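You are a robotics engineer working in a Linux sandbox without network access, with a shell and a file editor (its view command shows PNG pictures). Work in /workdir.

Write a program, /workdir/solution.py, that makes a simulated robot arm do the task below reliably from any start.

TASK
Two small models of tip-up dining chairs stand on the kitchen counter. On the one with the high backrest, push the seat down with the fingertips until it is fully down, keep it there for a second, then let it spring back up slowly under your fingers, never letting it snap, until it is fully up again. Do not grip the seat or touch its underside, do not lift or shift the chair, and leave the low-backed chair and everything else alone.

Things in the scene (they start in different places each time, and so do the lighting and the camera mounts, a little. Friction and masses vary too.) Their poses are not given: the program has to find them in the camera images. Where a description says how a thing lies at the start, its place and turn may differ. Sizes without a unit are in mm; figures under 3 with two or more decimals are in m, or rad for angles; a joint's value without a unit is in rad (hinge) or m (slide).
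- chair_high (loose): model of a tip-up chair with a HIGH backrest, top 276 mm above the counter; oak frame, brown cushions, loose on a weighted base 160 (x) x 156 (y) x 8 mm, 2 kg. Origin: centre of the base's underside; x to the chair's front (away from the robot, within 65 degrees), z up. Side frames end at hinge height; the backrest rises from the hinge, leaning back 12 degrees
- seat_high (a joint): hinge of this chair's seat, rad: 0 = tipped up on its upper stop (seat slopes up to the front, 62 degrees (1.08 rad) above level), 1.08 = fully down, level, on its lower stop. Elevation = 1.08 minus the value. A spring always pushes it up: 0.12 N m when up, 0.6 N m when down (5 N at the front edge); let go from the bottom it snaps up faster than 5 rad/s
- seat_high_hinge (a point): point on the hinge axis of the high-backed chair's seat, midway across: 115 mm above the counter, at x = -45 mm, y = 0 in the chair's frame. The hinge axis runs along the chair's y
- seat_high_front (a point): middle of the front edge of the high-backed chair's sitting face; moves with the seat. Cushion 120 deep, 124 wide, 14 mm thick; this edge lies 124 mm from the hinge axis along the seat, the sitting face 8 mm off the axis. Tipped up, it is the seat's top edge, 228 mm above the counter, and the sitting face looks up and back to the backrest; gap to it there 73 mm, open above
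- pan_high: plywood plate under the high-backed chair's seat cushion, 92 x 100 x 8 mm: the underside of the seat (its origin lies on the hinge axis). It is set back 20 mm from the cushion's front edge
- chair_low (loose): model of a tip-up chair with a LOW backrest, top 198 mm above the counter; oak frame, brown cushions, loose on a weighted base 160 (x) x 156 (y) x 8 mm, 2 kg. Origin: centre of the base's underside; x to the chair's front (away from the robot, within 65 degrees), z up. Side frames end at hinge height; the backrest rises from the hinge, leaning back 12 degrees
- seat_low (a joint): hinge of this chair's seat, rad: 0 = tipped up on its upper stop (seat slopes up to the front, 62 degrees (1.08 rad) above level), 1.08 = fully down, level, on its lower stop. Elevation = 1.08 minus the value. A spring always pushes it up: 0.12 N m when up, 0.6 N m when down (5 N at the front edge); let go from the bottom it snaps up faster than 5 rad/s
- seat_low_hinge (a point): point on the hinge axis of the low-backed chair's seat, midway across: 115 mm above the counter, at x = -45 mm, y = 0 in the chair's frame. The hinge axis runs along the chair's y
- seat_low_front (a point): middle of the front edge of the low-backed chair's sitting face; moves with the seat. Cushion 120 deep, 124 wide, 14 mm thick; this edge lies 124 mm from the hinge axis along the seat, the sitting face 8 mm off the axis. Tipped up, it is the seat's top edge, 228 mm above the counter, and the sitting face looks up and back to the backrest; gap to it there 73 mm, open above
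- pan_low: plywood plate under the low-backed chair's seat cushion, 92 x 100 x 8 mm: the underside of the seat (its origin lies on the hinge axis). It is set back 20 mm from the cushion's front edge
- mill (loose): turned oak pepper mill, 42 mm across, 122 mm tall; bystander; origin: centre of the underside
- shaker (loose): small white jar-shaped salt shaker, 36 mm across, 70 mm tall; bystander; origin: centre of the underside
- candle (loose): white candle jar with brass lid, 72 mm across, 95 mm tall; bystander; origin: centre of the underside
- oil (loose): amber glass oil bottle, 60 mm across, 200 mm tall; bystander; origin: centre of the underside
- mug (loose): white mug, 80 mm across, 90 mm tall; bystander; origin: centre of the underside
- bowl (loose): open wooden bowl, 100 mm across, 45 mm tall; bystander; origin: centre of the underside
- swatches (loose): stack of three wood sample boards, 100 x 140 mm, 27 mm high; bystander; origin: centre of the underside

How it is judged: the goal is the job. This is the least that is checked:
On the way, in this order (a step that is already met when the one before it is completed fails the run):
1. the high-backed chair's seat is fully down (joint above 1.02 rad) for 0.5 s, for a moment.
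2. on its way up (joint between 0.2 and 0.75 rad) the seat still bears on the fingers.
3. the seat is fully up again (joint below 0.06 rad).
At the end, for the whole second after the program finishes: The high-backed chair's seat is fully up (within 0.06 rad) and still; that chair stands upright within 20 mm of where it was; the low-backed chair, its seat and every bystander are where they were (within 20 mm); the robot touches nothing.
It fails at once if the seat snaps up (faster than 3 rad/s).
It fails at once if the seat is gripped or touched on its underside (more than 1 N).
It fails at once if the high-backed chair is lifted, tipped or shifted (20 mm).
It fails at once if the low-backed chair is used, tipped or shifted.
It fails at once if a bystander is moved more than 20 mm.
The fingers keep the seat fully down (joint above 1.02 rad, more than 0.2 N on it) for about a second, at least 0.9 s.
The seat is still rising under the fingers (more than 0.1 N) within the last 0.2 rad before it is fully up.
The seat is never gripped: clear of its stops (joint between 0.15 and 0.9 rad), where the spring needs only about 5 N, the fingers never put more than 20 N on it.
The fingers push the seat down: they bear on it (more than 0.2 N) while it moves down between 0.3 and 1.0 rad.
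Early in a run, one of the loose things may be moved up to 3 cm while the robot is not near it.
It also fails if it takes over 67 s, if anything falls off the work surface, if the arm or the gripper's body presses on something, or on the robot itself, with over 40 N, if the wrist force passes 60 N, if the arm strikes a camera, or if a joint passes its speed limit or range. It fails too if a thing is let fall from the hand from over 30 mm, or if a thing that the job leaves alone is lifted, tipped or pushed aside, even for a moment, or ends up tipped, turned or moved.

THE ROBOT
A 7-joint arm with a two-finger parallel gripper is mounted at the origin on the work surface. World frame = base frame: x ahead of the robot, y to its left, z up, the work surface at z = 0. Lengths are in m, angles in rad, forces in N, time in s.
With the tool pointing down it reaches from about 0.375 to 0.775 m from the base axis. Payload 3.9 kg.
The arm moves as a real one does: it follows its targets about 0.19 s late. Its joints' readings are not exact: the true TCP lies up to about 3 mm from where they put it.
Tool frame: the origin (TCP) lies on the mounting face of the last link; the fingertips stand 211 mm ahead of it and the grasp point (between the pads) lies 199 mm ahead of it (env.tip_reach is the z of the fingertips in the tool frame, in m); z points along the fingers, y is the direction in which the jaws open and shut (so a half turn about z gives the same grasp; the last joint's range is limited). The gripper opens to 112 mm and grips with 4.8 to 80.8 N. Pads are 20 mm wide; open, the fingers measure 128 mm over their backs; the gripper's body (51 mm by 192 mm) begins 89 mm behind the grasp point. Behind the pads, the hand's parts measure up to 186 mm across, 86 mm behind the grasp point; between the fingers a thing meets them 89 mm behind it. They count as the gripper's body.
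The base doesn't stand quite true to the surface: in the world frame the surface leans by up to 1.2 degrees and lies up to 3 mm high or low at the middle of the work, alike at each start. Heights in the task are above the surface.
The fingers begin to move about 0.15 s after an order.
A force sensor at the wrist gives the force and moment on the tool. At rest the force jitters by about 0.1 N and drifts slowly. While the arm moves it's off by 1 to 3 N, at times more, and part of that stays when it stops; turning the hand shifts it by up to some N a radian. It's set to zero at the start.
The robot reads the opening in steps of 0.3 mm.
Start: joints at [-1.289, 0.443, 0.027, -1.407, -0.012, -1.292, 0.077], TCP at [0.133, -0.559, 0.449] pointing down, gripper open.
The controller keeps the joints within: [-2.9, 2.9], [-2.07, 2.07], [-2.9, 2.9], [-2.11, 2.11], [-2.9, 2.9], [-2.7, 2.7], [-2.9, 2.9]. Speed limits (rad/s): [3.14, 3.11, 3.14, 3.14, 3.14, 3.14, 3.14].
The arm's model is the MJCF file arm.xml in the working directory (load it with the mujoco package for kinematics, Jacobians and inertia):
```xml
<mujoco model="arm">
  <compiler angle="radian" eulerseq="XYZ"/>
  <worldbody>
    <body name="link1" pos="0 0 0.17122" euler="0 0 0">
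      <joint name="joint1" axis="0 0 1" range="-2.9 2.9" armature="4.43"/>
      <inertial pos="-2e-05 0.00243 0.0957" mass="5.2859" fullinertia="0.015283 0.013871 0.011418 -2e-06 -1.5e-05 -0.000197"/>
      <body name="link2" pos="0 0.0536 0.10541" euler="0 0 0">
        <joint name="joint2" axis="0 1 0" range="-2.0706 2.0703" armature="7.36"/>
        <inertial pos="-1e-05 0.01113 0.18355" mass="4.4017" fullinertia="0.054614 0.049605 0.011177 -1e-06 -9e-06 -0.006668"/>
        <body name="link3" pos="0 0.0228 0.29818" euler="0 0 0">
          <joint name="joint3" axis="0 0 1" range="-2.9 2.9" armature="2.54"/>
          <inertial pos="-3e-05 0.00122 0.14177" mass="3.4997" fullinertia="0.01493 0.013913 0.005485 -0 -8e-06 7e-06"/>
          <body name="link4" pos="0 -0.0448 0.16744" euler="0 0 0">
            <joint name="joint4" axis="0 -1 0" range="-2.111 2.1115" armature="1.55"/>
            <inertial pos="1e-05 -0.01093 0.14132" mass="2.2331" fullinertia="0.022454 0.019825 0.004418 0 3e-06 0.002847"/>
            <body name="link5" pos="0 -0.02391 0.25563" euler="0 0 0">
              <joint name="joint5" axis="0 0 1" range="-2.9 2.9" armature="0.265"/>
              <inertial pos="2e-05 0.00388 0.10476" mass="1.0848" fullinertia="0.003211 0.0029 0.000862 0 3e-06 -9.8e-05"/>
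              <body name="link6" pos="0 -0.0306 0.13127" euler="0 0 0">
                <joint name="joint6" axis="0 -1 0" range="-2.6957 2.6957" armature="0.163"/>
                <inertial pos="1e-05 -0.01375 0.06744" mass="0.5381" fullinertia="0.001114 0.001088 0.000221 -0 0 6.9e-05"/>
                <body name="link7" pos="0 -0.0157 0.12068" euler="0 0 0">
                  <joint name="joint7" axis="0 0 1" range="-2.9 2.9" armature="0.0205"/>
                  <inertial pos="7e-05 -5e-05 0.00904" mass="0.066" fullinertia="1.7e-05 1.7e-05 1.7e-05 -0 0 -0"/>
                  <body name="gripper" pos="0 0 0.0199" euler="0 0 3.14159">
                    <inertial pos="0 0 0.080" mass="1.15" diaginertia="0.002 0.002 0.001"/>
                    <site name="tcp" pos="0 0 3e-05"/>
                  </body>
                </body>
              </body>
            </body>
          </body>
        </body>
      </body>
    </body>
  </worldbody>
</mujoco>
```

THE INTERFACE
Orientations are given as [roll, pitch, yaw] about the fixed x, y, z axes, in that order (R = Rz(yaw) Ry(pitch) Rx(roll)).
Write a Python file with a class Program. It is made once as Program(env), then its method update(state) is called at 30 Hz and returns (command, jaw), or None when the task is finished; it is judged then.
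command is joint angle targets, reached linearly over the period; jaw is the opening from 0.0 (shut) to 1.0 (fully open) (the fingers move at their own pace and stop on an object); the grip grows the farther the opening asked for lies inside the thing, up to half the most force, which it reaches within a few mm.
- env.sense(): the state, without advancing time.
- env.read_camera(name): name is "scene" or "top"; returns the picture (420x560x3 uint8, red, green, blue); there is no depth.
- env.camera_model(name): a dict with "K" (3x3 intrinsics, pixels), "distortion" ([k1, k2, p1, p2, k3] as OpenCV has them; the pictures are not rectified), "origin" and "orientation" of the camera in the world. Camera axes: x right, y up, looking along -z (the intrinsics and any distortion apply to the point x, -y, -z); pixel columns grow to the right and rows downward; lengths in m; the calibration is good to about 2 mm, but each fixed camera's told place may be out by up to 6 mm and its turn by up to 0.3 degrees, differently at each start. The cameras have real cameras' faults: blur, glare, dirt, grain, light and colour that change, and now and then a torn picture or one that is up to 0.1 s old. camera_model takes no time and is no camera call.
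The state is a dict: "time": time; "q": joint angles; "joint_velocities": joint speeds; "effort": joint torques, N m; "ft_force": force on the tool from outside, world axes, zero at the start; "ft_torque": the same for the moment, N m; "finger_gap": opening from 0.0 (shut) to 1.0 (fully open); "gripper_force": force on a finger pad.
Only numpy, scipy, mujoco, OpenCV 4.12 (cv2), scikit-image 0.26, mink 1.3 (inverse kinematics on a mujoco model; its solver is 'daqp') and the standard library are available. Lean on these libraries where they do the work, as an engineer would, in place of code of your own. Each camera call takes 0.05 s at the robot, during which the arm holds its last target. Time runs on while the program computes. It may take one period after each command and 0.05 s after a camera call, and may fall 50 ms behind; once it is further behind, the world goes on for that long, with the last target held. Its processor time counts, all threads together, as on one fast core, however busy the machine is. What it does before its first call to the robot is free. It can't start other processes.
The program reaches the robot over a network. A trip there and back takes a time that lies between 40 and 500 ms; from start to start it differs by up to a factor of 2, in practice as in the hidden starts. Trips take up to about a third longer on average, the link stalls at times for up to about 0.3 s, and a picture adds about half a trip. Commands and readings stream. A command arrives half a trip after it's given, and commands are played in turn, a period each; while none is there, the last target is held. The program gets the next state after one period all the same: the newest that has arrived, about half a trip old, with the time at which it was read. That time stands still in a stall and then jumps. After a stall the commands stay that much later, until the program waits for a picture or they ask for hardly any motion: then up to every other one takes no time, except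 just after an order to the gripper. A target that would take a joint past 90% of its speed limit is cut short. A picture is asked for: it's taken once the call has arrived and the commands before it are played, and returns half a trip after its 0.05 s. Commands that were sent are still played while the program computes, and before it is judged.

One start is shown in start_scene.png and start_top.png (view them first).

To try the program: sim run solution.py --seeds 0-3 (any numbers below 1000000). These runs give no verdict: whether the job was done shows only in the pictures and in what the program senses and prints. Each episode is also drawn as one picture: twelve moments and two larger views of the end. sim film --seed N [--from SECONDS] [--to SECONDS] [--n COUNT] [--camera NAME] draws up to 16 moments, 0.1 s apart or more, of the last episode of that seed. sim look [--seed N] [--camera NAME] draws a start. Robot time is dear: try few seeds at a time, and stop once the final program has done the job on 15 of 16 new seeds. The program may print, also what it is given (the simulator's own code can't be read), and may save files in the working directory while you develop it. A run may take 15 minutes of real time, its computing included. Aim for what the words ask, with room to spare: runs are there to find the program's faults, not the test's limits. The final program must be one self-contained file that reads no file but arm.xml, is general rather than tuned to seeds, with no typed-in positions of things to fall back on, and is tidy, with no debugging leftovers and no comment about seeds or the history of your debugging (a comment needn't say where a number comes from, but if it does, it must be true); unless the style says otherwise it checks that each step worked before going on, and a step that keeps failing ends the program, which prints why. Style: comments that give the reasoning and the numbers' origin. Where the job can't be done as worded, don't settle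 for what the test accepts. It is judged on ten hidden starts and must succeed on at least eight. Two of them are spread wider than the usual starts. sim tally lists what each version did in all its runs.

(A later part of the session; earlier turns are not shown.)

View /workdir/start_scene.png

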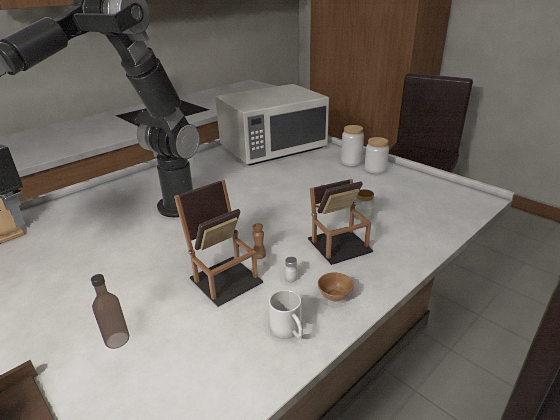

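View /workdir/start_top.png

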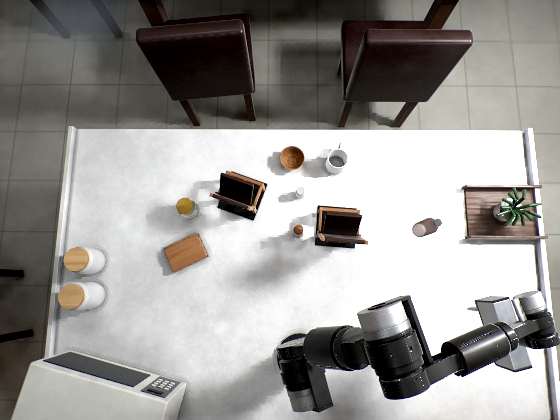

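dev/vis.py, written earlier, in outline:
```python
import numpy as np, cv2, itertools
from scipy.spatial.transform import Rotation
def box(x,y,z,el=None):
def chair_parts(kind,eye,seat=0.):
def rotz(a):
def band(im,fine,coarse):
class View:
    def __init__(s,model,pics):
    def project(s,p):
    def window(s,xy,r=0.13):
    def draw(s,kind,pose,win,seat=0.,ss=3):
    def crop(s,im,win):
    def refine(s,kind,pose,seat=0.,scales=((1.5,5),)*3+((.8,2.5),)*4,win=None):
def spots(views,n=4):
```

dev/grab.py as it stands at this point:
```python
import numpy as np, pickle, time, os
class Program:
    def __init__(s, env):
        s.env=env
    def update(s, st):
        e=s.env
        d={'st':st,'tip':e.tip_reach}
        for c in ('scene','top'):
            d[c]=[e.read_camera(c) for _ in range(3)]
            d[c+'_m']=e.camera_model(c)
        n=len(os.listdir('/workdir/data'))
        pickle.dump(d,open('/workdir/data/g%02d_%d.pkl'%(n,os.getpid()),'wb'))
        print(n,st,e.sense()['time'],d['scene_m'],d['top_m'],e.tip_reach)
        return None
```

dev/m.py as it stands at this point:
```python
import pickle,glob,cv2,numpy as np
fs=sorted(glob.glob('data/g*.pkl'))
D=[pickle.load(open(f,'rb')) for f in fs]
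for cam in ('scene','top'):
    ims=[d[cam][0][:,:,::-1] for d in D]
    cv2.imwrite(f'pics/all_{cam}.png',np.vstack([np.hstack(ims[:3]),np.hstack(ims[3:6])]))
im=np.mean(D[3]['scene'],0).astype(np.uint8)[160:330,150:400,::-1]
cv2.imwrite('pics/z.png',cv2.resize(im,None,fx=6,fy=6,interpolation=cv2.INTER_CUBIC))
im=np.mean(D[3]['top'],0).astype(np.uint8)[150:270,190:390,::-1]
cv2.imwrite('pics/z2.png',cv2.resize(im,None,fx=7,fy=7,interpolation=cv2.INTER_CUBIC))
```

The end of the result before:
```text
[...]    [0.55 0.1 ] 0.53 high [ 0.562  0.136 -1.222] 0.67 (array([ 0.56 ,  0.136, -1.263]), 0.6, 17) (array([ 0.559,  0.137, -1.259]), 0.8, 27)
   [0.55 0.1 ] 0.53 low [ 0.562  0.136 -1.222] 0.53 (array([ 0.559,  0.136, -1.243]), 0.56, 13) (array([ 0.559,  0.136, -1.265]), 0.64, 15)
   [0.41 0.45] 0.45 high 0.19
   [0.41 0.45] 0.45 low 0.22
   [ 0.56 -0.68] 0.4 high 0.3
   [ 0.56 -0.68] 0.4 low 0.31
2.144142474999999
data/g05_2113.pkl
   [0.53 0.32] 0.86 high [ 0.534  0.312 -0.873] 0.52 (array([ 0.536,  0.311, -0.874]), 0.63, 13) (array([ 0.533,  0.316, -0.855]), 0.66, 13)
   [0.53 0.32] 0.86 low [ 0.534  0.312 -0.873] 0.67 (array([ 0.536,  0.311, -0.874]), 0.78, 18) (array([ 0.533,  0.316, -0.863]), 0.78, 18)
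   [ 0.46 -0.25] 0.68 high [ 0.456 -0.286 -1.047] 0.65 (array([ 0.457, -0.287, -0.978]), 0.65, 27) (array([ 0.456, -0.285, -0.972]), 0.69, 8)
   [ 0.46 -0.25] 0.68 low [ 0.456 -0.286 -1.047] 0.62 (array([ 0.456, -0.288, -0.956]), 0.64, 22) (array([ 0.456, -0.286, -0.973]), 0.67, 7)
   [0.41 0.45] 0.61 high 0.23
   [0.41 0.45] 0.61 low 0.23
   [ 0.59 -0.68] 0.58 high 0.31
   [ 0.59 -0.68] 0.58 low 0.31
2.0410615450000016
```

```bash
cd /workdir; cat > dev/t2.py <<'E'
import sys,pickle,glob,time; sys.path.insert(0,'dev')
from vis import *
import vis
res=pickle.load(open('dev/res.pkl','rb'))
best={}
for f,xy,kind,r in res:
    s=r[0][2]+r[1][2]
    if (f,xy) not in best or s>best[f,xy][0]: best[f,xy]=(s,kind,r)
items=[]
for (f,xy),(s,kind,r) in best.items():
    d=pickle.load(open(f,'rb'))
    for c,rr in zip(('scene','top'),r):
        v=View(d[c+'_m'],d[c]); items.append([v,kind,rr[0],v.window(rr[0][:2],.11)])
def total(n=1):
    t=0
    for it in items:
        p,ncc,e=it[0].refine(it[1],it[2],scales=((.8,2.5),)*n,win=it[3]); t+=ncc
        if n>1: it[2]=p
    return t/len(items)
for rnd,st in enumerate((3,2,1,1)):
    cur=total(3); cur=total()
    for k in G:
        for sg in (1,-1):
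            imp=False
            while True:
                G[k]+=sg*st; t=total()
                if t>cur+1e-4: cur=t; imp=True
                else: G[k]-=sg*st; break
            if imp: break
    print(cur,G,flush=True)
tiles=[]
for v,kind,p,win in items[:12]:
    c=v.project(np.r_[p[:2],.12]).astype(int); win=(c-70,c+70)
    im=v.crop(v.raw,win); cov=v.draw(kind,p,win)
    m=(cov@NOMINAL+(1-cov.sum(-1,keepdims=True)))*190
    tiles.append(cv2.resize(np.hstack([im,m]).clip(0,255).astype(np.uint8)[...,::-1],None,fx=2.2,fy=2.2,interpolation=cv2.INTER_CUBIC))
cv2.imwrite('pics/ov.png',np.vstack([np.hstack(tiles[i:i+3]) for i in range(0,12,3)]))
print(np.mean([it[0].col for it in items[::2]],0),np.mean([it[0].col for it in items[1::2]],0),(NOMINAL-1)@MIX.T)
E
time OMP_NUM_THREADS=1 OPENBLAS_NUM_THREADS=1 python dev/t2.py
```

View /workdir/pics/ov.png

```text
0.7704645122090975 {'legy': 70.0, 'leg': 6.0, 'frontx': 52.0, 'railz': 94.0, 'rail': 3.0, 'sidez': 94.0, 'post': 6.0, 'b0': 34.0, 'b1': -1.0, 'bt': 5.0, 'bo': 0.0, 'rearx': -42.0, 'posty': 70.0, 'po': 3.0, 'pt': -3.0}
0.7979999035596848 {'legy': 70.0, 'leg': 6.0, 'frontx': 52.0, 'railz': 94.0, 'rail': 3.0, 'sidez': 94.0, 'post': 6.0, 'b0': 34.0, 'b1': -1.0, 'bt': 7.0, 'bo': 0.0, 'rearx': -42.0, 'posty': 70.0, 'po': 3.0, 'pt': -3.0}
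0.812610000371933 {'legy': 71.0, 'leg': 5.0, 'frontx': 52.0, 'railz': 95.0, 'rail': 4.0, 'sidez': 94.0, 'post': 5.0, 'b0': 36.0, 'b1': 0.0, 'bt': 8.0, 'bo': 1.0, 'rearx': -43.0, 'posty': 71.0, 'po': 3.0, 'pt': -3.0}
0.8152206391096115 {'legy': 71.0, 'leg': 5.0, 'frontx': 51.0, 'railz': 95.0, 'rail': 4.0, 'sidez': 94.0, 'post': 5.0, 'b0': 36.0, 'b1': 1.0, 'bt': 9.0, 'bo': 1.0, 'rearx': -43.0, 'posty': 71.0, 'po': 3.0, 'pt': -3.0}
[[-0.6403391   0.01920074]
 [-0.44057712  0.20501512]
 [-0.6106736   0.05867253]
 [-0.28952983  0.15363337]] [[-0.74133176  0.0117315 ]
 [-0.44618323  0.2745055 ]
 [-0.6751078   0.06591705]
 [-0.4266667   0.28      ]] [[-0.8500001   0.        ]
 [-0.5866667   0.38      ]
 [-0.82000005  0.06000006]
 [-0.42666668  0.28000003]]

real	0m18.227s
user	0m17.970s
sys	0m0.194s
```

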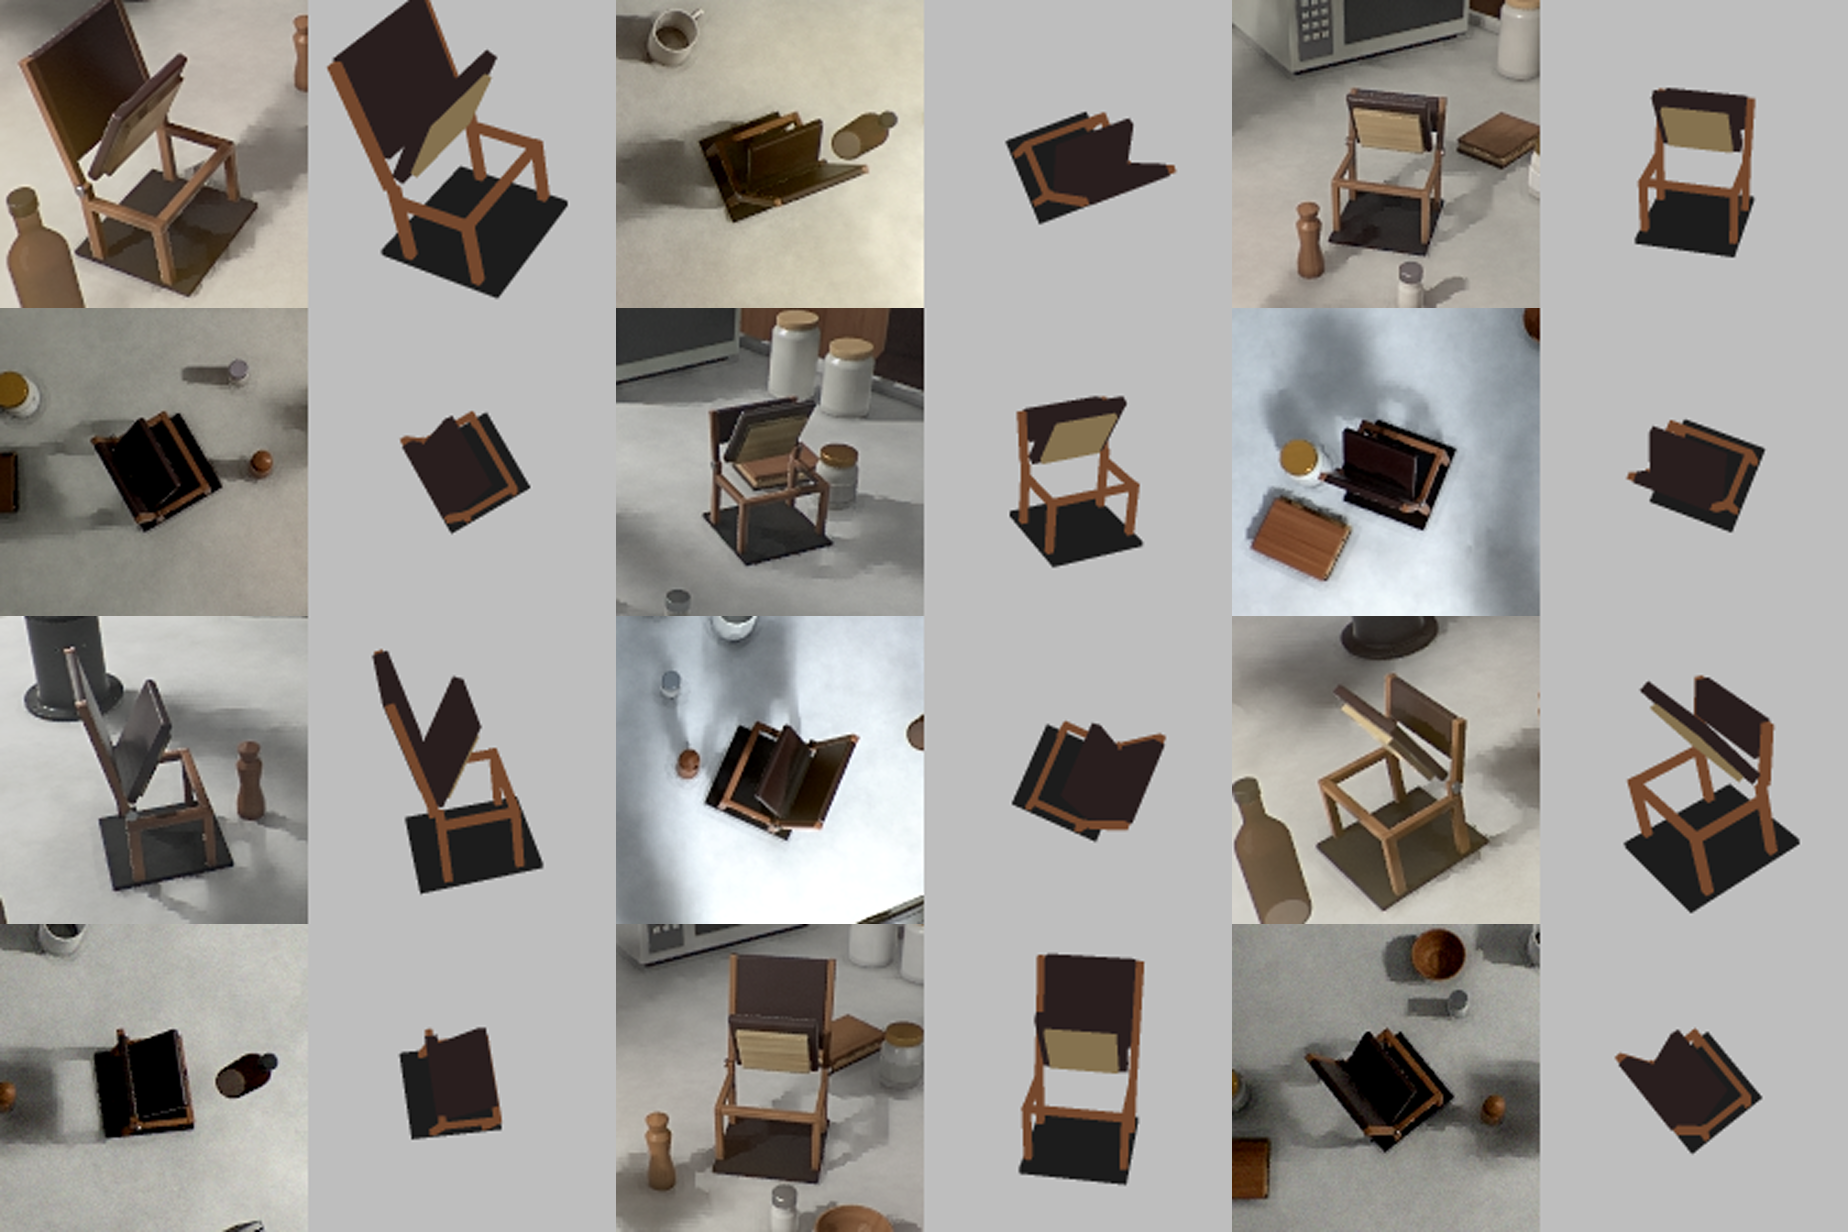

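```bash
cd /workdir; cat > solution.py <<'E'
"""Push the high-backed chair's seat down, hold it, and let it rise under the fingers.

1. Find both chairs by matching a box model of them to the two cameras' pictures.
2. Lower the shut fingers into the gap between backrest and seat, looking again on
   the way, since the chair may have been moved after the first look.
3. Carry the fingertips round the hinge axis, so that they hardly slide on the cushion.
4. Feel for the lower stop with the wrist sensor, and stay on it for a second.
5. Go back along the same arc, leave the gap upward and check the result by camera.

Units are m, rad, N and s, except that the boxes of the chair model are given in mm.
"""
import itertools
import os
from dataclasses import dataclass

import cv2
import mink
import mujoco
import numpy as np
from scipy.spatial.transform import Rotation

cv2.setNumThreads(1)    # processor time of all threads counts, so more threads gain nothing

PERIOD = 1 / 30
UP = np.array([0.0, 0.0, 1.0])
SHUT, OPEN = 0.0, 1.0

# The chair, from the task's description.
HINGE = np.array([-0.045, 0.0, 0.115])
SEAT_TRAVEL = 1.08
FACE_OFFSET = 0.008     # sitting face to hinge axis
BACK_ELEVATION = np.radians(90 + 12)
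BACK_TOP = {"high": 0.276, "low": 0.198}

# Half sizes of the shut fingertips: pads 20 mm wide, fingers (128 - 112) / 2 mm thick.
TIP_HALF_WIDTH, TIP_HALF_THICKNESS = 0.010, 0.008

# The push.
PUSH_RADIUS = 0.106     # a long lever, yet 18 mm short of the cushion's front edge
GAP_ANGLE = -0.18       # seat angle at which the fingers enter: about 20 mm from the seat
TRAVEL_HEIGHT = 0.32    # of the fingertips; the tallest thing on the way is the 276 mm backrest
STOP_RANGE = 0.012      # the stop's height is unsure: 3 mm arm, 3 mm surface, plus its lean
CREEP_SPEED = 0.004     # the force is seen up to about 0.8 s late, so this overshoots by 3 mm
STOP_FORCE = 3.0        # rise that marks the stop; the spring adds only 0.04 N per mm
HOLD_TIME = 1.0
BUMP_FORCE = 8.0        # in free motion; the sensor itself is off by 1 to 3 N, at times more
PUSH_FORCE_LIMIT = 14.0     # the spring takes 6 N at PUSH_RADIUS and 20 N is forbidden
ATTEMPTS = 3
LAST_START = 42.0       # a push begun later than this could not be finished within 67 s


class StepFailed(Exception):
    """A step did not have the result it should have; the message says why."""


def rot_z(angle):
    return Rotation.from_rotvec(angle * UP).as_matrix()


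def wrap(angle):
    return (angle + np.pi) % (2 * np.pi) - np.pi


def hinged_axes(elevation):
    """Chair-frame directions along a part that rises from the hinge, and out of its upper face."""
    c, s = np.cos(elevation), np.sin(elevation)
    return np.array([c, 0.0, s]), np.array([-s, 0.0, c])


# ---------------------------------------------------------------- seeing the chairs

BASE, OAK, CUSHION, PLYWOOD = range(4)
CORNERS = np.array(list(itertools.product((-1.0, 1.0), repeat=3)))
# Pictures are compared in two features, both relative to the counter around the pixel:
# brightness, and red minus blue, which tells wood from shadows.
RGB_TO_FEATURES = np.array([[1 / 3, 1 / 3, 1 / 3], [1, 0, -1]], np.float32).T
# Each material's contrast to the counter in these features, as found in pictures of the chairs.
CONTRAST = np.array([[-0.70, 0.02], [-0.45, 0.25], [-0.65, 0.06], [-0.30, 0.17]], np.float32)
MIN_MATCH = 0.45        # correlation: chairs reach 0.6 and more, other things about 0.3


def box(x, y, z, elevation=None):
    """Corners of a box with these ranges in mm; given an elevation, it swings about the hinge."""
    low, high = np.array([x, y, z], float).T / 1000
    corners = (low + high) / 2 + CORNERS * (high - low) / 2
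    if elevation is None:
        return corners
    along, normal = hinged_axes(elevation)
    return HINGE + corners @ np.array([along, [0, 1, 0], normal])


def chair_parts(kind, eye):
    """(material, corners) of a chair with its seat up, back to front as seen from `eye` above it.

    Base, seat and pan are as the task describes them; the frame and the back cushion
    were measured in the camera pictures.
    """
    sides = [(-76, -66), (66, 76)]
    if eye[1] < 0:
        sides.reverse()
    parts = [(BASE, box((-80, 80), (-78, 78), (0, 8))), (OAK, box((46, 56), (-76, 76), (91, 99)))]
    for y in sides:
        parts += [(OAK, box((-48, -38), y, (8, 115))), (OAK, box((46, 56), y, (8, 99))),
                  (OAK, box((-45, 51), y, (90, 98)))]

    length = 1000 * (BACK_TOP[kind] - HINGE[2]) / np.sin(BACK_ELEVATION)
    far_post, near_post = [(OAK, box((0, length - 3), y, (-3, 8), BACK_ELEVATION)) for y in sides]
    back = [far_post, (CUSHION, box((36, length - 1), (-65, 65), (-6, 8), BACK_ELEVATION)), near_post]
    seat = [(PLYWOOD, box((12, 104), (-50, 50), (-14, -6), SEAT_TRAVEL)),
            (CUSHION, box((4, 124), (-62, 62), (-6, 8), SEAT_TRAVEL))]

    def eye_is_behind(elevation):
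        return (eye - HINGE) @ hinged_axes(elevation)[1] > 0

    if not eye_is_behind(SEAT_TRAVEL):
        seat.reverse()
    return parts + (seat + back if eye_is_behind((SEAT_TRAVEL + BACK_ELEVATION) / 2) else back + seat)


def band_pass(image, fine, coarse):
    """Keep the edges; drop grain as well as glare and soft shadows."""
    return cv2.GaussianBlur(image, (0, 0), fine) - cv2.GaussianBlur(image, (0, 0), coarse)


@dataclass
class Fit:
    pose: np.ndarray    # x, y, yaw of the chair according to one camera
    match: float        # correlation of model and picture
    explained: float    # edge energy of the picture that the model accounts for


class View:
    """One camera's rectified picture, and the matching of the chair model to it."""

    def __init__(self, env, name):
        model = env.camera_model(name)
        self.K = np.asarray(model["K"])
        self.eye = np.asarray(model["origin"])
        self.axes = Rotation.from_euler("xyz", model["orientation"]).as_matrix() * [1, -1, -1]
        # The median of three removes a torn picture and some of the grain.
        picture = np.median([env.read_camera(name) for _ in range(3)], axis=0).astype(np.uint8)
        picture = cv2.undistort(picture, self.K, np.asarray(model["distortion"]))
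        # A closing wider than a chair's dark parts leaves the bare counter in its own light.
        counter = cv2.morphologyEx(cv2.medianBlur(picture, 5), cv2.MORPH_CLOSE, np.ones((71, 71), np.uint8))
        relative = picture / np.maximum(cv2.blur(counter.astype(np.float32), (41, 41)), 20)
        self.features = relative @ RGB_TO_FEATURES
        # Wood, cushions and base are all dark in blue; shadows mostly keep over half of it.
        self.darkness = np.clip((0.6 - relative[..., 2]) / 0.3, 0, 1)

    def project(self, points):
        rays = (points - self.eye) @ self.axes @ self.K.T
        return rays[..., :2] / rays[..., 2:]

    def window(self, xy):
        """Pixel corners of the part of the picture that can hold a chair standing at xy."""
        pixels = self.project(np.r_[xy, 0.14] + CORNERS * [0.11, 0.11, 0.15])
        size = np.array(self.darkness.shape[::-1])
        low = np.clip(np.floor(pixels.min(0)), 0, size - 20).astype(int)
        return low, np.clip(np.ceil(pixels.max(0)), low + 20, size).astype(int)

    def draw(self, kind, pose, window, oversample=3):
        """The share of each of the window's pixels that each material covers."""
        low, high = window
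        turn, origin = rot_z(pose[2]), np.r_[pose[:2], 0.0]
        materials, corners = zip(*chair_parts(kind, (self.eye - origin) @ turn))
        pixels = (self.project(np.array(corners) @ turn.T + origin) - low + 0.5) * oversample - 0.5
        width, height = (high - low).tolist()
        image = np.zeros((height * oversample, width * oversample, 4), np.uint8)
        for material, points in zip(materials, np.round(16 * pixels).astype(np.int32)):
            cv2.fillConvexPoly(image, cv2.convexHull(points), (255 * np.eye(4)[material]).tolist(), shift=4)
        return cv2.resize(image, (width, height), interpolation=cv2.INTER_AREA).astype(np.float32) / 255

    def correlate(self, kind, xy, offsets, yaws):
        """Correlation with the model for each yaw and each offset on the counter from xy."""
        margin = 40     # pixels: more than the largest offset comes to
        low, high = window = self.window(xy)
        edges = np.pad(band_pass(self.features, 1.5, 6), [(margin, margin), (margin, margin), (0, 0)])
        edges = edges[low[1]:high[1] + 2 * margin, low[0]:high[0] + 2 * margin]
        middle = np.r_[xy, 0.1]
        shifts = (self.project(middle + offsets) - self.project(middle) + margin).astype(np.float32)
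        scores = []
        for yaw in yaws:
            template = band_pass(self.draw(kind, np.r_[xy, yaw], window, 1) @ CONTRAST, 1.5, 6)
            score = cv2.matchTemplate(edges, template, cv2.TM_CCORR_NORMED)
            # The dilation forgives the pixel or two by which the cameras disagree.
            scores.append(cv2.remap(cv2.dilate(score, np.ones((3, 3))), shifts, None, cv2.INTER_LINEAR))
        return np.array(scores)

    def fit(self, kind, pose):
        """Refine a pose by robust Gauss-Newton steps on the edges, first blurred, then sharp."""
        pose = np.array(pose, float)
        low, high = window = self.window(pose[:2])
        patch = self.features[low[1]:high[1], low[0]:high[0]]
        steps = np.array([0.002, 0.002, 0.02])  # each moves the outline by about half a pixel
        for scales in [(1.5, 5)] * 4 + [(0.8, 2.5)] * 4:
            model = band_pass(self.draw(kind, pose, window), *scales).reshape(-1, 4)
            near_edge = np.abs(model).sum(1) > 0.01
            model, seen = model[near_edge], band_pass(patch, *scales).reshape(-1, 2)[near_edge]
            # The light varies, so the contrasts are fitted too, held loosely to the usual ones.
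            contrast = CONTRAST
            for _ in range(2):
                weight = 1 / (1 + ((seen - model @ contrast) ** 2).sum(1, keepdims=True) / 0.06 ** 2)
                contrast = np.linalg.solve(model.T @ (weight * model) + 0.5 * np.eye(4),
                                           model.T @ (weight * seen) + 0.5 * CONTRAST).astype(np.float32)
            expected = model @ contrast
            slopes = [self.draw(kind, pose + step, window) - self.draw(kind, pose - step, window)
                      for step in np.diag(steps)]
            root = np.sqrt(weight)
            jacobian = [(root * band_pass(slope @ contrast / 2, *scales).reshape(-1, 2)[near_edge]).ravel()
                        for slope in slopes]
            change = np.linalg.lstsq(np.transpose(jacobian), (root * (seen - expected)).ravel(), rcond=None)[0]
            pose += np.clip(change, -3, 3) * steps
        match = (expected * seen).sum() / (np.linalg.norm(expected) * np.linalg.norm(seen) + 1e-9)
        return Fit(pose, float(match), float((seen ** 2).sum() - ((seen - expected) ** 2).sum()))


def dark_spots(views, count=5):
    """The places in front of the robot where every camera sees most of something chair-like."""
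    grid = np.stack(np.meshgrid(np.arange(0.1, 0.92, 0.01), np.arange(-0.75, 0.75, 0.01), [0.0]), -1)[:, :, 0]
    score = np.ones(grid.shape[:2])
    for view in views:
        darkness = cv2.blur(view.darkness, (25, 25))
        score *= sum(cv2.remap(darkness, view.project(grid + z * UP).astype(np.float32), None, cv2.INTER_LINEAR)
                     for z in (0.0, 0.08, 0.16))
    score[np.linalg.norm(grid, axis=-1) < 0.28] = 0     # the robot's own base is dark too
    spots = []
    for _ in range(count):
        spot = grid[np.unravel_index(score.argmax(), score.shape)]
        score[np.linalg.norm(grid - spot, axis=-1) < 0.13] = 0  # closer than this is the same chair
        spots.append(spot[:2])
    return spots


def identify_chair(views, xy):
    """The kind of chair within 7 cm of xy and its fit in each view, or None if there is none."""
    span = np.arange(-0.07, 0.071, 0.004)
    offsets = np.stack(np.meshgrid(span, span, [0.0]), -1)[:, :, 0]
    yaws = np.radians(np.arange(-180, 180, 10))
    scores = np.mean([np.mean([view.correlate(kind, xy, offsets, yaws) for kind in BACK_TOP], axis=0)
                      for view in views], axis=0)
    if scores.max() < 0.8 * MIN_MATCH:      # a rough pose matches less well than a fitted one
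        return None
    yaw, row, column = np.unravel_index(scores.argmax(), scores.shape)
    rough = np.r_[xy + offsets[row, column, :2], yaws[yaw]]
    fits = {kind: [view.fit(kind, rough) for view in views] for kind in BACK_TOP}
    kind = max(fits, key=lambda k: sum(fit.explained for fit in fits[k]))
    if np.mean([fit.match for fit in fits[kind]]) < MIN_MATCH:
        return None
    return kind, fits[kind]


def triangulate(views, fits):
    """The chair's x, y, yaw from the cameras' lines of sight and the height of the counter."""
    ray_error, height_error = 0.005, 0.004  # from the stated camera and surface tolerances
    middle = HINGE[2] * UP
    rows, values = [UP / height_error], [0.0]
    for view, fit in zip(views, fits):
        origin = np.r_[fit.pose[:2], 0.0]
        ray = origin + middle - view.eye
        across = (np.eye(3) - np.outer(ray, ray) / (ray @ ray)) / ray_error
        rows.extend(across)
        values.extend(across @ origin)
    xy = np.linalg.lstsq(np.array(rows), np.array(values), rcond=None)[0][:2]
    return np.r_[xy, np.angle(sum(np.exp(1j * fit.pose[2]) for fit in fits))]


def find_high_chair(env):
    """The high-backed chair's pose, and its fit in the scene camera alone for later checks."""
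    views = [View(env, "scene"), View(env, "top")]
    chairs = []
    for spot in dark_spots(views):
        found = identify_chair(views, spot)
        # Two bases 156 mm wide can't stand closer than that: such a find is a repeat.
        if found and all(np.linalg.norm(found[1][0].pose[:2] - fits[0].pose[:2]) > 0.14 for _, fits in chairs):
            chairs.append(found)
        if len(chairs) == 2:
            break
    high = [fits for kind, fits in chairs if kind == "high"]
    if len(high) != 1:
        raise StepFailed(f"expected one high-backed chair, saw {[kind for kind, _ in chairs]}")
    scene, top = high[0]
    apart = scene.pose - top.pose
    # Each camera may be out by 6 mm plus 0.3 degrees at 1.5 m, which makes 14 mm.
    if np.linalg.norm(apart[:2]) > 0.028 or abs(wrap(apart[2])) > 0.15:
        raise StepFailed("the two cameras disagree about the chair's pose")
    return triangulate(views, high[0]), scene


# ---------------------------------------------------------------- planning the motion

class Arm:
    """Kinematics of the fingertips."""

    def __init__(self):
        beside = os.path.join(os.path.dirname(os.path.abspath(globals().get("__file__", "."))), "arm.xml")
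        self.model = mujoco.MjModel.from_xml_path("arm.xml" if os.path.exists("arm.xml") else beside)
        self.configuration = mink.Configuration(self.model)
        self.limits = [mink.ConfigurationLimit(self.model)]
        self.tool = mink.FrameTask("tcp", "site", position_cost=1.0, orientation_cost=0.5, lm_damping=1.0)
        # Keeping joint 3 at zero uses up the spare joint and keeps the elbow high.
        self.posture = mink.PostureTask(self.model, cost=[0, 0, 0.1, 0, 0, 0, 0])
        self.posture.set_target(np.zeros(7))
        self.tip_reach = None

    def tip(self, q):
        """Position of the fingertips and the tool's axes."""
        self.configuration.update(q)
        tcp = self.configuration.get_transform_frame_to_world("tcp", "site")
        axes = tcp.rotation().as_matrix()
        return tcp.translation() + self.tip_reach * axes[:, 2], axes

    def solve(self, tip, axes, guess):
        """Joint angles near `guess` that put the fingertips there."""
        self.tool.set_target(mink.SE3.from_rotation_and_translation(
            mink.SO3.from_matrix(axes), tip - self.tip_reach * axes[:, 2]))
        self.configuration.update(guess)
        for _ in range(60):
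            step = mink.solve_ik(self.configuration, [self.tool, self.posture], 1.0, "daqp",
                                 damping=1e-6, limits=self.limits)
            self.configuration.integrate_inplace(step, 1.0)
            if np.linalg.norm(self.tool.compute_error(self.configuration)) < 2e-5:
                return self.configuration.q.copy()
        raise StepFailed("the chair is out of reach")


class Stroke:
    """Where the fingertips go for one chair pose; the hand keeps one attitude throughout."""

    def __init__(self, arm, pose, rest_q):
        self.origin, self.turn = np.r_[pose[:2], 0.0], rot_z(pose[2])
        azimuth = np.arctan2(pose[1], pose[0])
        sideways = rot_z(azimuth)[:, 1]
        guess = np.r_[azimuth, rest_q[1:]]
        # The jaws lie along the hinge, so the hand's thin side faces the backrest. Of the two
        # ways round, take the one nearer to the last joint's rest angle.
        flip = np.sign(arm.tip(guess)[1][:, 1] @ self.turn[:, 1]) or 1.0
        upright = self.turn * [-flip, flip, -1.0]
        # Upright is best. Pointing the fingers outward or inward helps a far or near chair;
        # the backrest's 12 degree lean and the seat's 28 degrees leave room for that.
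        for tilt in np.radians([0, 5, -5, 10, -10, 15, 20]):
            self.axes = Rotation.from_rotvec(-tilt * sideways).as_matrix() @ upright
            try:
                self.hover_q = self.check_reach(arm, guess)
                return
            except StepFailed:
                continue
        raise StepFailed("the chair is out of reach")

    def check_reach(self, arm, guess):
        """Solve the whole stroke once and return the joint angles above the gap."""
        points = [self.above_gap()] + [self.on_seat(angle) for angle in np.linspace(GAP_ANGLE, SEAT_TRAVEL, 6)]
        path = []
        for point in points + [points[-1] - STOP_RANGE * UP]:
            guess = arm.solve(point, self.axes, guess)
            # A nearly straight elbow is singular; nor should any joint come near its limit.
            if guess[3] > -0.4 or np.any(np.abs(guess) > arm.model.jnt_range[:, 1] - 0.06):
                raise StepFailed("the chair is out of reach")
            path.append(guess)
        return path[0]

    def on_seat(self, angle):
        """The fingertips' centre when they hold the seat's joint at this angle."""
        along, normal = (self.turn @ axis for axis in hinged_axes(SEAT_TRAVEL - angle))
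        # The tips' front edge stays on one spot of the cushion, and their lowest corner on its face.
        radius = PUSH_RADIUS - TIP_HALF_WIDTH * abs(along @ self.axes[:, 0])
        lift = np.abs(normal @ self.axes[:, :2]) @ [TIP_HALF_WIDTH, TIP_HALF_THICKNESS]
        return self.origin + self.turn @ HINGE + radius * along + (FACE_OFFSET + lift) * normal

    def above_gap(self):
        """The point at travel height from which the fingers go into the gap lengthwise."""
        inside, pointing = self.on_seat(GAP_ANGLE), self.axes[:, 2]
        return inside + pointing * (TRAVEL_HEIGHT - inside[2]) / pointing[2]


def eased(duration):
    """Progress from 0 to 1, one value a period, starting and ending at rest."""
    count = max(int(np.ceil(duration / PERIOD)), 2)
    return (1 - np.cos(np.pi * np.arange(1, count + 1) / count)) / 2


# ---------------------------------------------------------------- doing the job

class Program:
    """The steps are generators: each `yield` sends self.q and self.jaw and brings a new state."""

    def __init__(self, env):
        self.env = env
        self.arm = Arm()
        self.arm.tip_reach = env.tip_reach
        self.states = []
        self.q = None
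        self.jaw = SHUT
        self.stroke = None
        self.steps = self.run()

    def update(self, state):
        if not self.states or state["time"] > self.now:     # a stalled link repeats the last state
            self.states.append(state)
        try:
            next(self.steps)
        except StopIteration:
            return None
        return self.q.copy(), self.jaw

    @property
    def now(self):
        return self.states[-1]["time"]

    def force(self, count=3):
        """Wrist force averaged over the last few readings."""
        return np.mean([state["ft_force"] for state in self.states[-count:]], axis=0)

    def tip_height(self, index=-1):
        return self.arm.tip(self.states[index]["q"])[0][2]

    # Basic motions

    def wait(self, duration):
        """Timed by the robot's clock, since commands that ask for no motion may take no time."""
        end = self.now + duration
        while self.now < end:
            yield

    def settle(self):
        """Wait until the readings show the arm at rest on its target."""
        deadline = self.now + 3.0
        while (np.abs(self.states[-1]["q"] - self.q).max() > 0.004
               or np.abs(self.states[-1]["joint_velocities"]).max() > 0.01):
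            if self.now > deadline:
                raise StepFailed("the arm did not reach its target")
            yield

    def move_joints(self, goal):
        start = self.q
        for s in eased(0.5 + np.abs(goal - start).max() / 0.8):     # peaks below half the speed limit
            self.q = start + s * (goal - start)
            yield

    def aim(self, tip):
        self.q = self.arm.solve(tip, self.stroke.axes, self.q)

    def follow(self, points, force_limit=np.inf):
        """Take the fingertips through the points, a period each, unless the force gets too large."""
        before = self.force()
        for point in points:
            if np.linalg.norm(self.force() - before) > force_limit:
                raise StepFailed(f"the fingers met more than {force_limit:.0f} N on their way")
            self.aim(point)
            yield

    def move_line(self, goal, speed, force_limit=np.inf):
        start = self.arm.tip(self.q)[0]
        duration = 0.3 + np.linalg.norm(goal - start) / speed
        yield from self.follow((start + s * (goal - start) for s in eased(duration)), force_limit)

    def move_arc(self, start, goal, force_limit=np.inf):
        """0.25 rad/s on average and 0.4 at most, far below the 3 rad/s of a snap."""
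        def points():
            for s in eased(0.3 + abs(goal - start) / 0.25):
                self.seat_angle = start + s * (goal - start)
                yield self.stroke.on_seat(self.seat_angle)
        yield from self.follow(points(), force_limit)

    # The steps of the job

    def run(self):
        self.q = np.array(self.states[-1]["q"])
        tip, axes = self.arm.tip(self.q)
        # Straight above the start the arm is clear of everything and out of both cameras' way.
        park_q = self.arm.solve(np.r_[tip[:2], TRAVEL_HEIGHT], axes, self.q)
        for attempt in range(1, ATTEMPTS + 1):
            yield from self.move_joints(park_q)
            try:
                sighting = yield from self.approach(park_q)
                yield from self.work_seat(sighting)
                break
            except StepFailed as failure:
                print(f"attempt {attempt} failed at {self.now:.1f} s: {failure}")
            if attempt == ATTEMPTS or self.now > LAST_START:
                print("giving up: the seat has not been worked as asked")
                return
        self.jaw = OPEN
        yield from self.wait(1.0)
        try:
            self.check_chair(sighting)
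            print(f"done at {self.now:.1f} s: the seat is up again and the chair is in its place")
        except StepFailed as failure:
            print(f"the seat was pushed and released, but {failure}")

    def approach(self, park_q):
        """Find the chair and go above its gap; returns how the scene camera saw it."""
        pose, sighting = find_high_chair(self.env)
        print(f"high-backed chair at x {pose[0]:.3f}, y {pose[1]:.3f}, yaw {pose[2]:.2f}")
        self.stroke = Stroke(self.arm, pose, park_q)
        yield from self.move_joints(self.stroke.hover_q)
        yield from self.settle()
        if self.states[-1]["finger_gap"] > 0.05:
            raise StepFailed("the fingers did not shut")
        self.check_chair(sighting)
        return sighting

    def check_chair(self, sighting):
        """The chair must look as it did, seat up. The arm hides it from the top camera by now."""
        fit = View(self.env, "scene").fit("high", sighting.pose)
        change = fit.pose - sighting.pose
        print("check", change.round(4), round(fit.match, 2), round(sighting.match, 2))
        if np.linalg.norm(change[:2]) > 0.004 or abs(change[2]) > 0.06 or fit.match < 0.7 * sighting.match:
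            raise StepFailed("the chair no longer looks as it did when it was found")

    def work_seat(self, sighting):
        """Down, hold, up. Whatever goes wrong, the seat is let up slowly and the hand withdrawn."""
        self.seat_angle = None
        failure = None
        try:
            yield from self.move_line(self.stroke.on_seat(GAP_ANGLE), 0.04, BUMP_FORCE)
            yield from self.settle()
            self.check_chair(sighting)
            yield from self.wait(0.3)
            unloaded = self.force(8)
            yield from self.move_arc(GAP_ANGLE, SEAT_TRAVEL - STOP_RANGE / PUSH_RADIUS, PUSH_FORCE_LIMIT)
            yield from self.hold_on_stop(unloaded)
        except StepFailed as error:
            failure = error
        if self.seat_angle is not None:
            yield from self.move_line(self.stroke.on_seat(self.seat_angle), 0.02)
            yield from self.move_arc(self.seat_angle, GAP_ANGLE)
        yield from self.move_line(self.stroke.above_gap(), 0.06)
        if failure:
            raise failure

    def hold_on_stop(self, unloaded):
        """From just above the lower stop, creep down until it is felt, and stay on it."""
        yield from self.settle()
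        yield from self.wait(0.2)
        spring = self.force(6)[2]
        if spring - unloaded[2] < 2.0:      # about 5 N is due
            raise StepFailed("the seat is not under the fingers")
        tip = self.arm.tip(self.q)[0]
        lowest = tip[2] - 2 * STOP_RANGE
        while self.force()[2] < spring + STOP_FORCE:
            if tip[2] < lowest:
                raise StepFailed("the seat's lower stop was not felt")
            tip[2] -= CREEP_SPEED * PERIOD
            self.aim(tip)
            yield
        print("stop", self.now, self.tip_height(-2), tip[2], spring, unloaded)
        tip[2] = self.tip_height(-2)
        yield from self.move_line(tip, 0.02)
        yield from self.wait(HOLD_TIME)
E
cat > dev/tail.py <<'E'

import pickle as _pk
_P=Program
class _Env:
    def __init__(s,e): s.e=e; s.pics=[]; s.tip_reach=e.tip_reach
    def camera_model(s,n): return s.e.camera_model(n)
    def read_camera(s,n):
        p=s.e.read_camera(n); s.pics.append((n,s.e.sense()['time'],p)); return p
class Program(_P):
    def __init__(s,env):
        super().__init__(_Env(env)); s.log=[]
    def update(s,st):
        r=super().update(st)
        s.log.append((st,s.q.copy()))
        if r is None:
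            f='/workdir/data/r%02d_%d.pkl'%(len(os.listdir('/workdir/data')),os.getpid()); print(f)
            _pk.dump(dict(log=s.log,pics=s.env.pics,m={c:s.env.camera_model(c) for c in ('scene','top')}),open(f,'wb'))
        return r
E
cat > dev/t3.py <<'E'
import sys,pickle,glob,time; sys.path.insert(0,'.')
from solution import *
np.set_printoptions(precision=3,suppress=True)
class E:
    def __init__(s,d): s.d=d; s.i=0
    def camera_model(s,n): return s.d[n+'_m']
    def read_camera(s,n): s.i+=1; return s.d[n][s.i%3]
for f in sorted(glob.glob('data/g*.pkl')):
    d=pickle.load(open(f,'rb')); t=time.process_time()
    print(find_high_chair(E(d)),time.process_time()-t)
arm=Arm(); arm.tip_reach=.2108
q0=d['st']['q']; tip,ax=arm.tip(q0); park=arm.solve(np.r_[tip[:2],TRAVEL_HEIGHT],ax,q0); print(park,tip,ax)
for r in (.33,.38,.45,.6,.7,.75,.8,.85,.9):
  for az,dy in ((-.6,0),(0,1.13),(.6,-1.13),(.6,1.13),(-.6,1.7)):
    t=time.process_time()
    try:
        s=Stroke(arm,np.array([r*np.cos(az),r*np.sin(az),az+dy]),park)
        print(r,az,dy,round(np.degrees(np.arccos(-s.axes[2,2]))),s.hover_q,round(min(arm.tip(park+u*(s.hover_q-park))[0][2] for u in np.linspace(0,1,20)),3),round(time.process_time()-t,2))
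    except StepFailed as e: print(r,az,dy,e)
E
OMP_NUM_THREADS=1 OPENBLAS_NUM_THREADS=1 python dev/t3.py
```

```text
(array([ 0.556, -0.314,  0.382]), Fit(pose=array([ 0.557, -0.312,  0.387]), match=0.7358463406562805, explained=35.90203094482422)) 1.37689778
(array([ 0.438, -0.13 ,  1.1  ]), Fit(pose=array([ 0.448, -0.139,  1.093]), match=0.7042739987373352, explained=21.05075454711914)) 1.1699105510000003
(array([ 0.542,  0.15 , -0.975]), Fit(pose=array([ 0.538,  0.153, -0.977]), match=0.8489201664924622, explained=34.47447204589844)) 1.6113686289999998
(array([ 0.514,  0.162, -0.77 ]), Fit(pose=array([ 0.506,  0.168, -0.783]), match=0.8095625638961792, explained=26.026123046875)) 1.172466064
(array([ 0.561,  0.133, -1.262]), Fit(pose=array([ 0.559,  0.136, -1.267]), match=0.700839102268219, explained=24.325557708740234)) 1.2462985789999994
(array([ 0.455, -0.287, -0.977]), Fit(pose=array([ 0.456, -0.288, -0.978]), match=0.7706860303878784, explained=38.777183532714844)) 1.2147544310000002
[-1.271  0.416  0.    -1.235  0.    -1.492  0.067] [ 0.133 -0.559  0.238] [[ 0.231 -0.973 -0.   ]
 [-0.973 -0.231  0.001]
 [-0.001 -0.    -1.   ]]
0.33 -0.6 0 10 [-0.498 -0.006 -0.    -1.773  0.018 -1.548  0.1  ] 0.32 0.01
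0.33 0 1.13 10 [ 0.028  0.033  0.    -1.734  0.005 -1.548 -1.103] 0.32 0.01
0.33 0.6 -1.13 10 [ 0.767  0.033 -0.    -1.732  0.029 -1.549  1.294] 0.32 0.01
0.33 0.6 1.13 10 [ 0.628  0.033  0.    -1.734  0.005 -1.548 -1.103] 0.32 0.01
0.33 -0.6 1.7 the chair is out of reach
0.38 -0.6 0 0 [-0.489 -0.071 -0.    -1.823  0.    -1.39   0.111] 0.32 0.0
0.38 0 1.13 5 [ 0.027  0.055  0.    -1.702  0.002 -1.472 -1.103] 0.32 0.0
0.38 0.6 -1.13 5 [ 0.762  0.055 -0.    -1.7    0.014 -1.473  1.29 ] 0.32 0.0
0.38 0.6 1.13 5 [ 0.627  0.055  0.    -1.702  0.002 -1.472 -1.103] 0.32 0.0
0.38 -0.6 1.7 10 [-0.582  0.176 -0.    -1.574  0.003 -1.566  1.459] 0.32 0.01
0.45 -0.6 0 0 [-0.508  0.08  -0.    -1.671  0.    -1.391  0.092] 0.32 0.0
0.45 0 1.13 0 [ 0.026  0.119  0.    -1.627 -0.    -1.395 -1.104] 0.32 0.0
0.45 0.6 -1.13 0 [ 0.751  0.119 -0.    -1.627 -0.    -1.395  1.281] 0.32 0.0
0.45 0.6 1.13 0 [ 0.626  0.119  0.    -1.627 -0.    -1.395 -1.104] 0.32 0.0
0.45 -0.6 1.7 0 [-0.581  0.155 -0.    -1.585  0.    -1.401  1.461] 0.32 0.0
0.6 -0.6 0 0 [-0.532  0.404  0.    -1.253 -0.    -1.484  0.068] 0.32 0.0
0.6 0 1.13 0 [ 0.019  0.445  0.    -1.192 -0.    -1.505 -1.111] 0.32 0.0
0.6 0.6 -1.13 0 [ 0.712  0.445 -0.    -1.192  0.    -1.505  1.242] 0.32 0.0
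0.6 0.6 1.13 0 [ 0.619  0.445  0.    -1.192 -0.    -1.505 -1.111] 0.32 0.0
0.6 -0.6 1.7 0 [-0.586  0.485 -0.    -1.131  0.    -1.526  1.456] 0.32 0.0
0.7 -0.6 0 0 [-0.542  0.652  0.    -0.855 -0.    -1.635  0.058] 0.32 0.0
0.7 0 1.13 0 [ 0.016  0.705  0.    -0.762 -0.    -1.675 -1.114] 0.32 0.0
0.7 0.6 -1.13 0 [ 0.696  0.705  0.    -0.762  0.    -1.675  1.226] 0.32 0.0
0.7 0.6 1.13 0 [ 0.616  0.705  0.    -0.762 -0.    -1.675 -1.114] 0.32 0.0
0.7 -0.6 1.7 0 [-0.588  0.76   0.    -0.662 -0.    -1.72   1.454] 0.32 0.0
0.75 -0.6 0 0 [-0.546  0.817  0.    -0.556 -0.    -1.769  0.054] 0.32 0.0
0.75 0 1.13 5 [ 0.016  0.738  0.    -0.707 -0.001 -1.61  -1.114] 0.32 0.0
0.75 0.6 -1.13 5 [ 0.695  0.738  0.    -0.707 -0.008 -1.61   1.224] 0.32 0.0
0.75 0.6 1.13 5 [ 0.616  0.738  0.    -0.707 -0.001 -1.61  -1.114] 0.32 0.0
0.75 -0.6 1.7 5 [-0.588  0.797  0.    -0.596 -0.001 -1.661  1.453] 0.32 0.0
0.8 -0.6 0 10 [-0.544  0.713  0.    -0.763 -0.01  -1.492  0.056] 0.32 0.01
0.8 0 1.13 10 [ 0.015  0.771  0.    -0.656 -0.003 -1.54  -1.115] 0.32 0.01
0.8 0.6 -1.13 10 [ 0.694  0.771  0.    -0.658 -0.016 -1.539  1.223] 0.32 0.01
0.8 0.6 1.13 10 [ 0.615  0.771  0.    -0.656 -0.003 -1.54  -1.115] 0.32 0.01
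0.8 -0.6 1.7 10 [-0.589  0.836  0.    -0.533 -0.002 -1.597  1.453] 0.32 0.01
0.85 -0.6 0 15 [-0.545  0.744  0.    -0.724 -0.014 -1.412  0.055] 0.32 0.02
0.85 0 1.13 15 [ 0.015  0.805  0.    -0.61  -0.004 -1.465 -1.115] 0.32 0.02
0.85 0.6 -1.13 15 [ 0.692  0.805  0.    -0.612 -0.024 -1.463  1.222] 0.32 0.02
0.85 0.6 1.13 15 [ 0.615  0.805  0.    -0.61  -0.004 -1.465 -1.115] 0.32 0.02
0.85 -0.6 1.7 15 [-0.589  0.878  0.    -0.471 -0.003 -1.531  1.452] 0.32 0.02
0.9 -0.6 0 the chair is out of reach
0.9 0 1.13 20 [ 0.015  0.841  0.    -0.567 -0.005 -1.385 -1.115] 0.32 0.03
0.9 0.6 -1.13 20 [ 0.691  0.841  0.    -0.57  -0.032 -1.383  1.222] 0.32 0.03
0.9 0.6 1.13 20 [ 0.615  0.841  0.    -0.567 -0.005 -1.385 -1.115] 0.32 0.03
0.9 -0.6 1.7 20 [-0.589  0.922  0.    -0.409 -0.004 -1.462  1.452] 0.32 0.03
```

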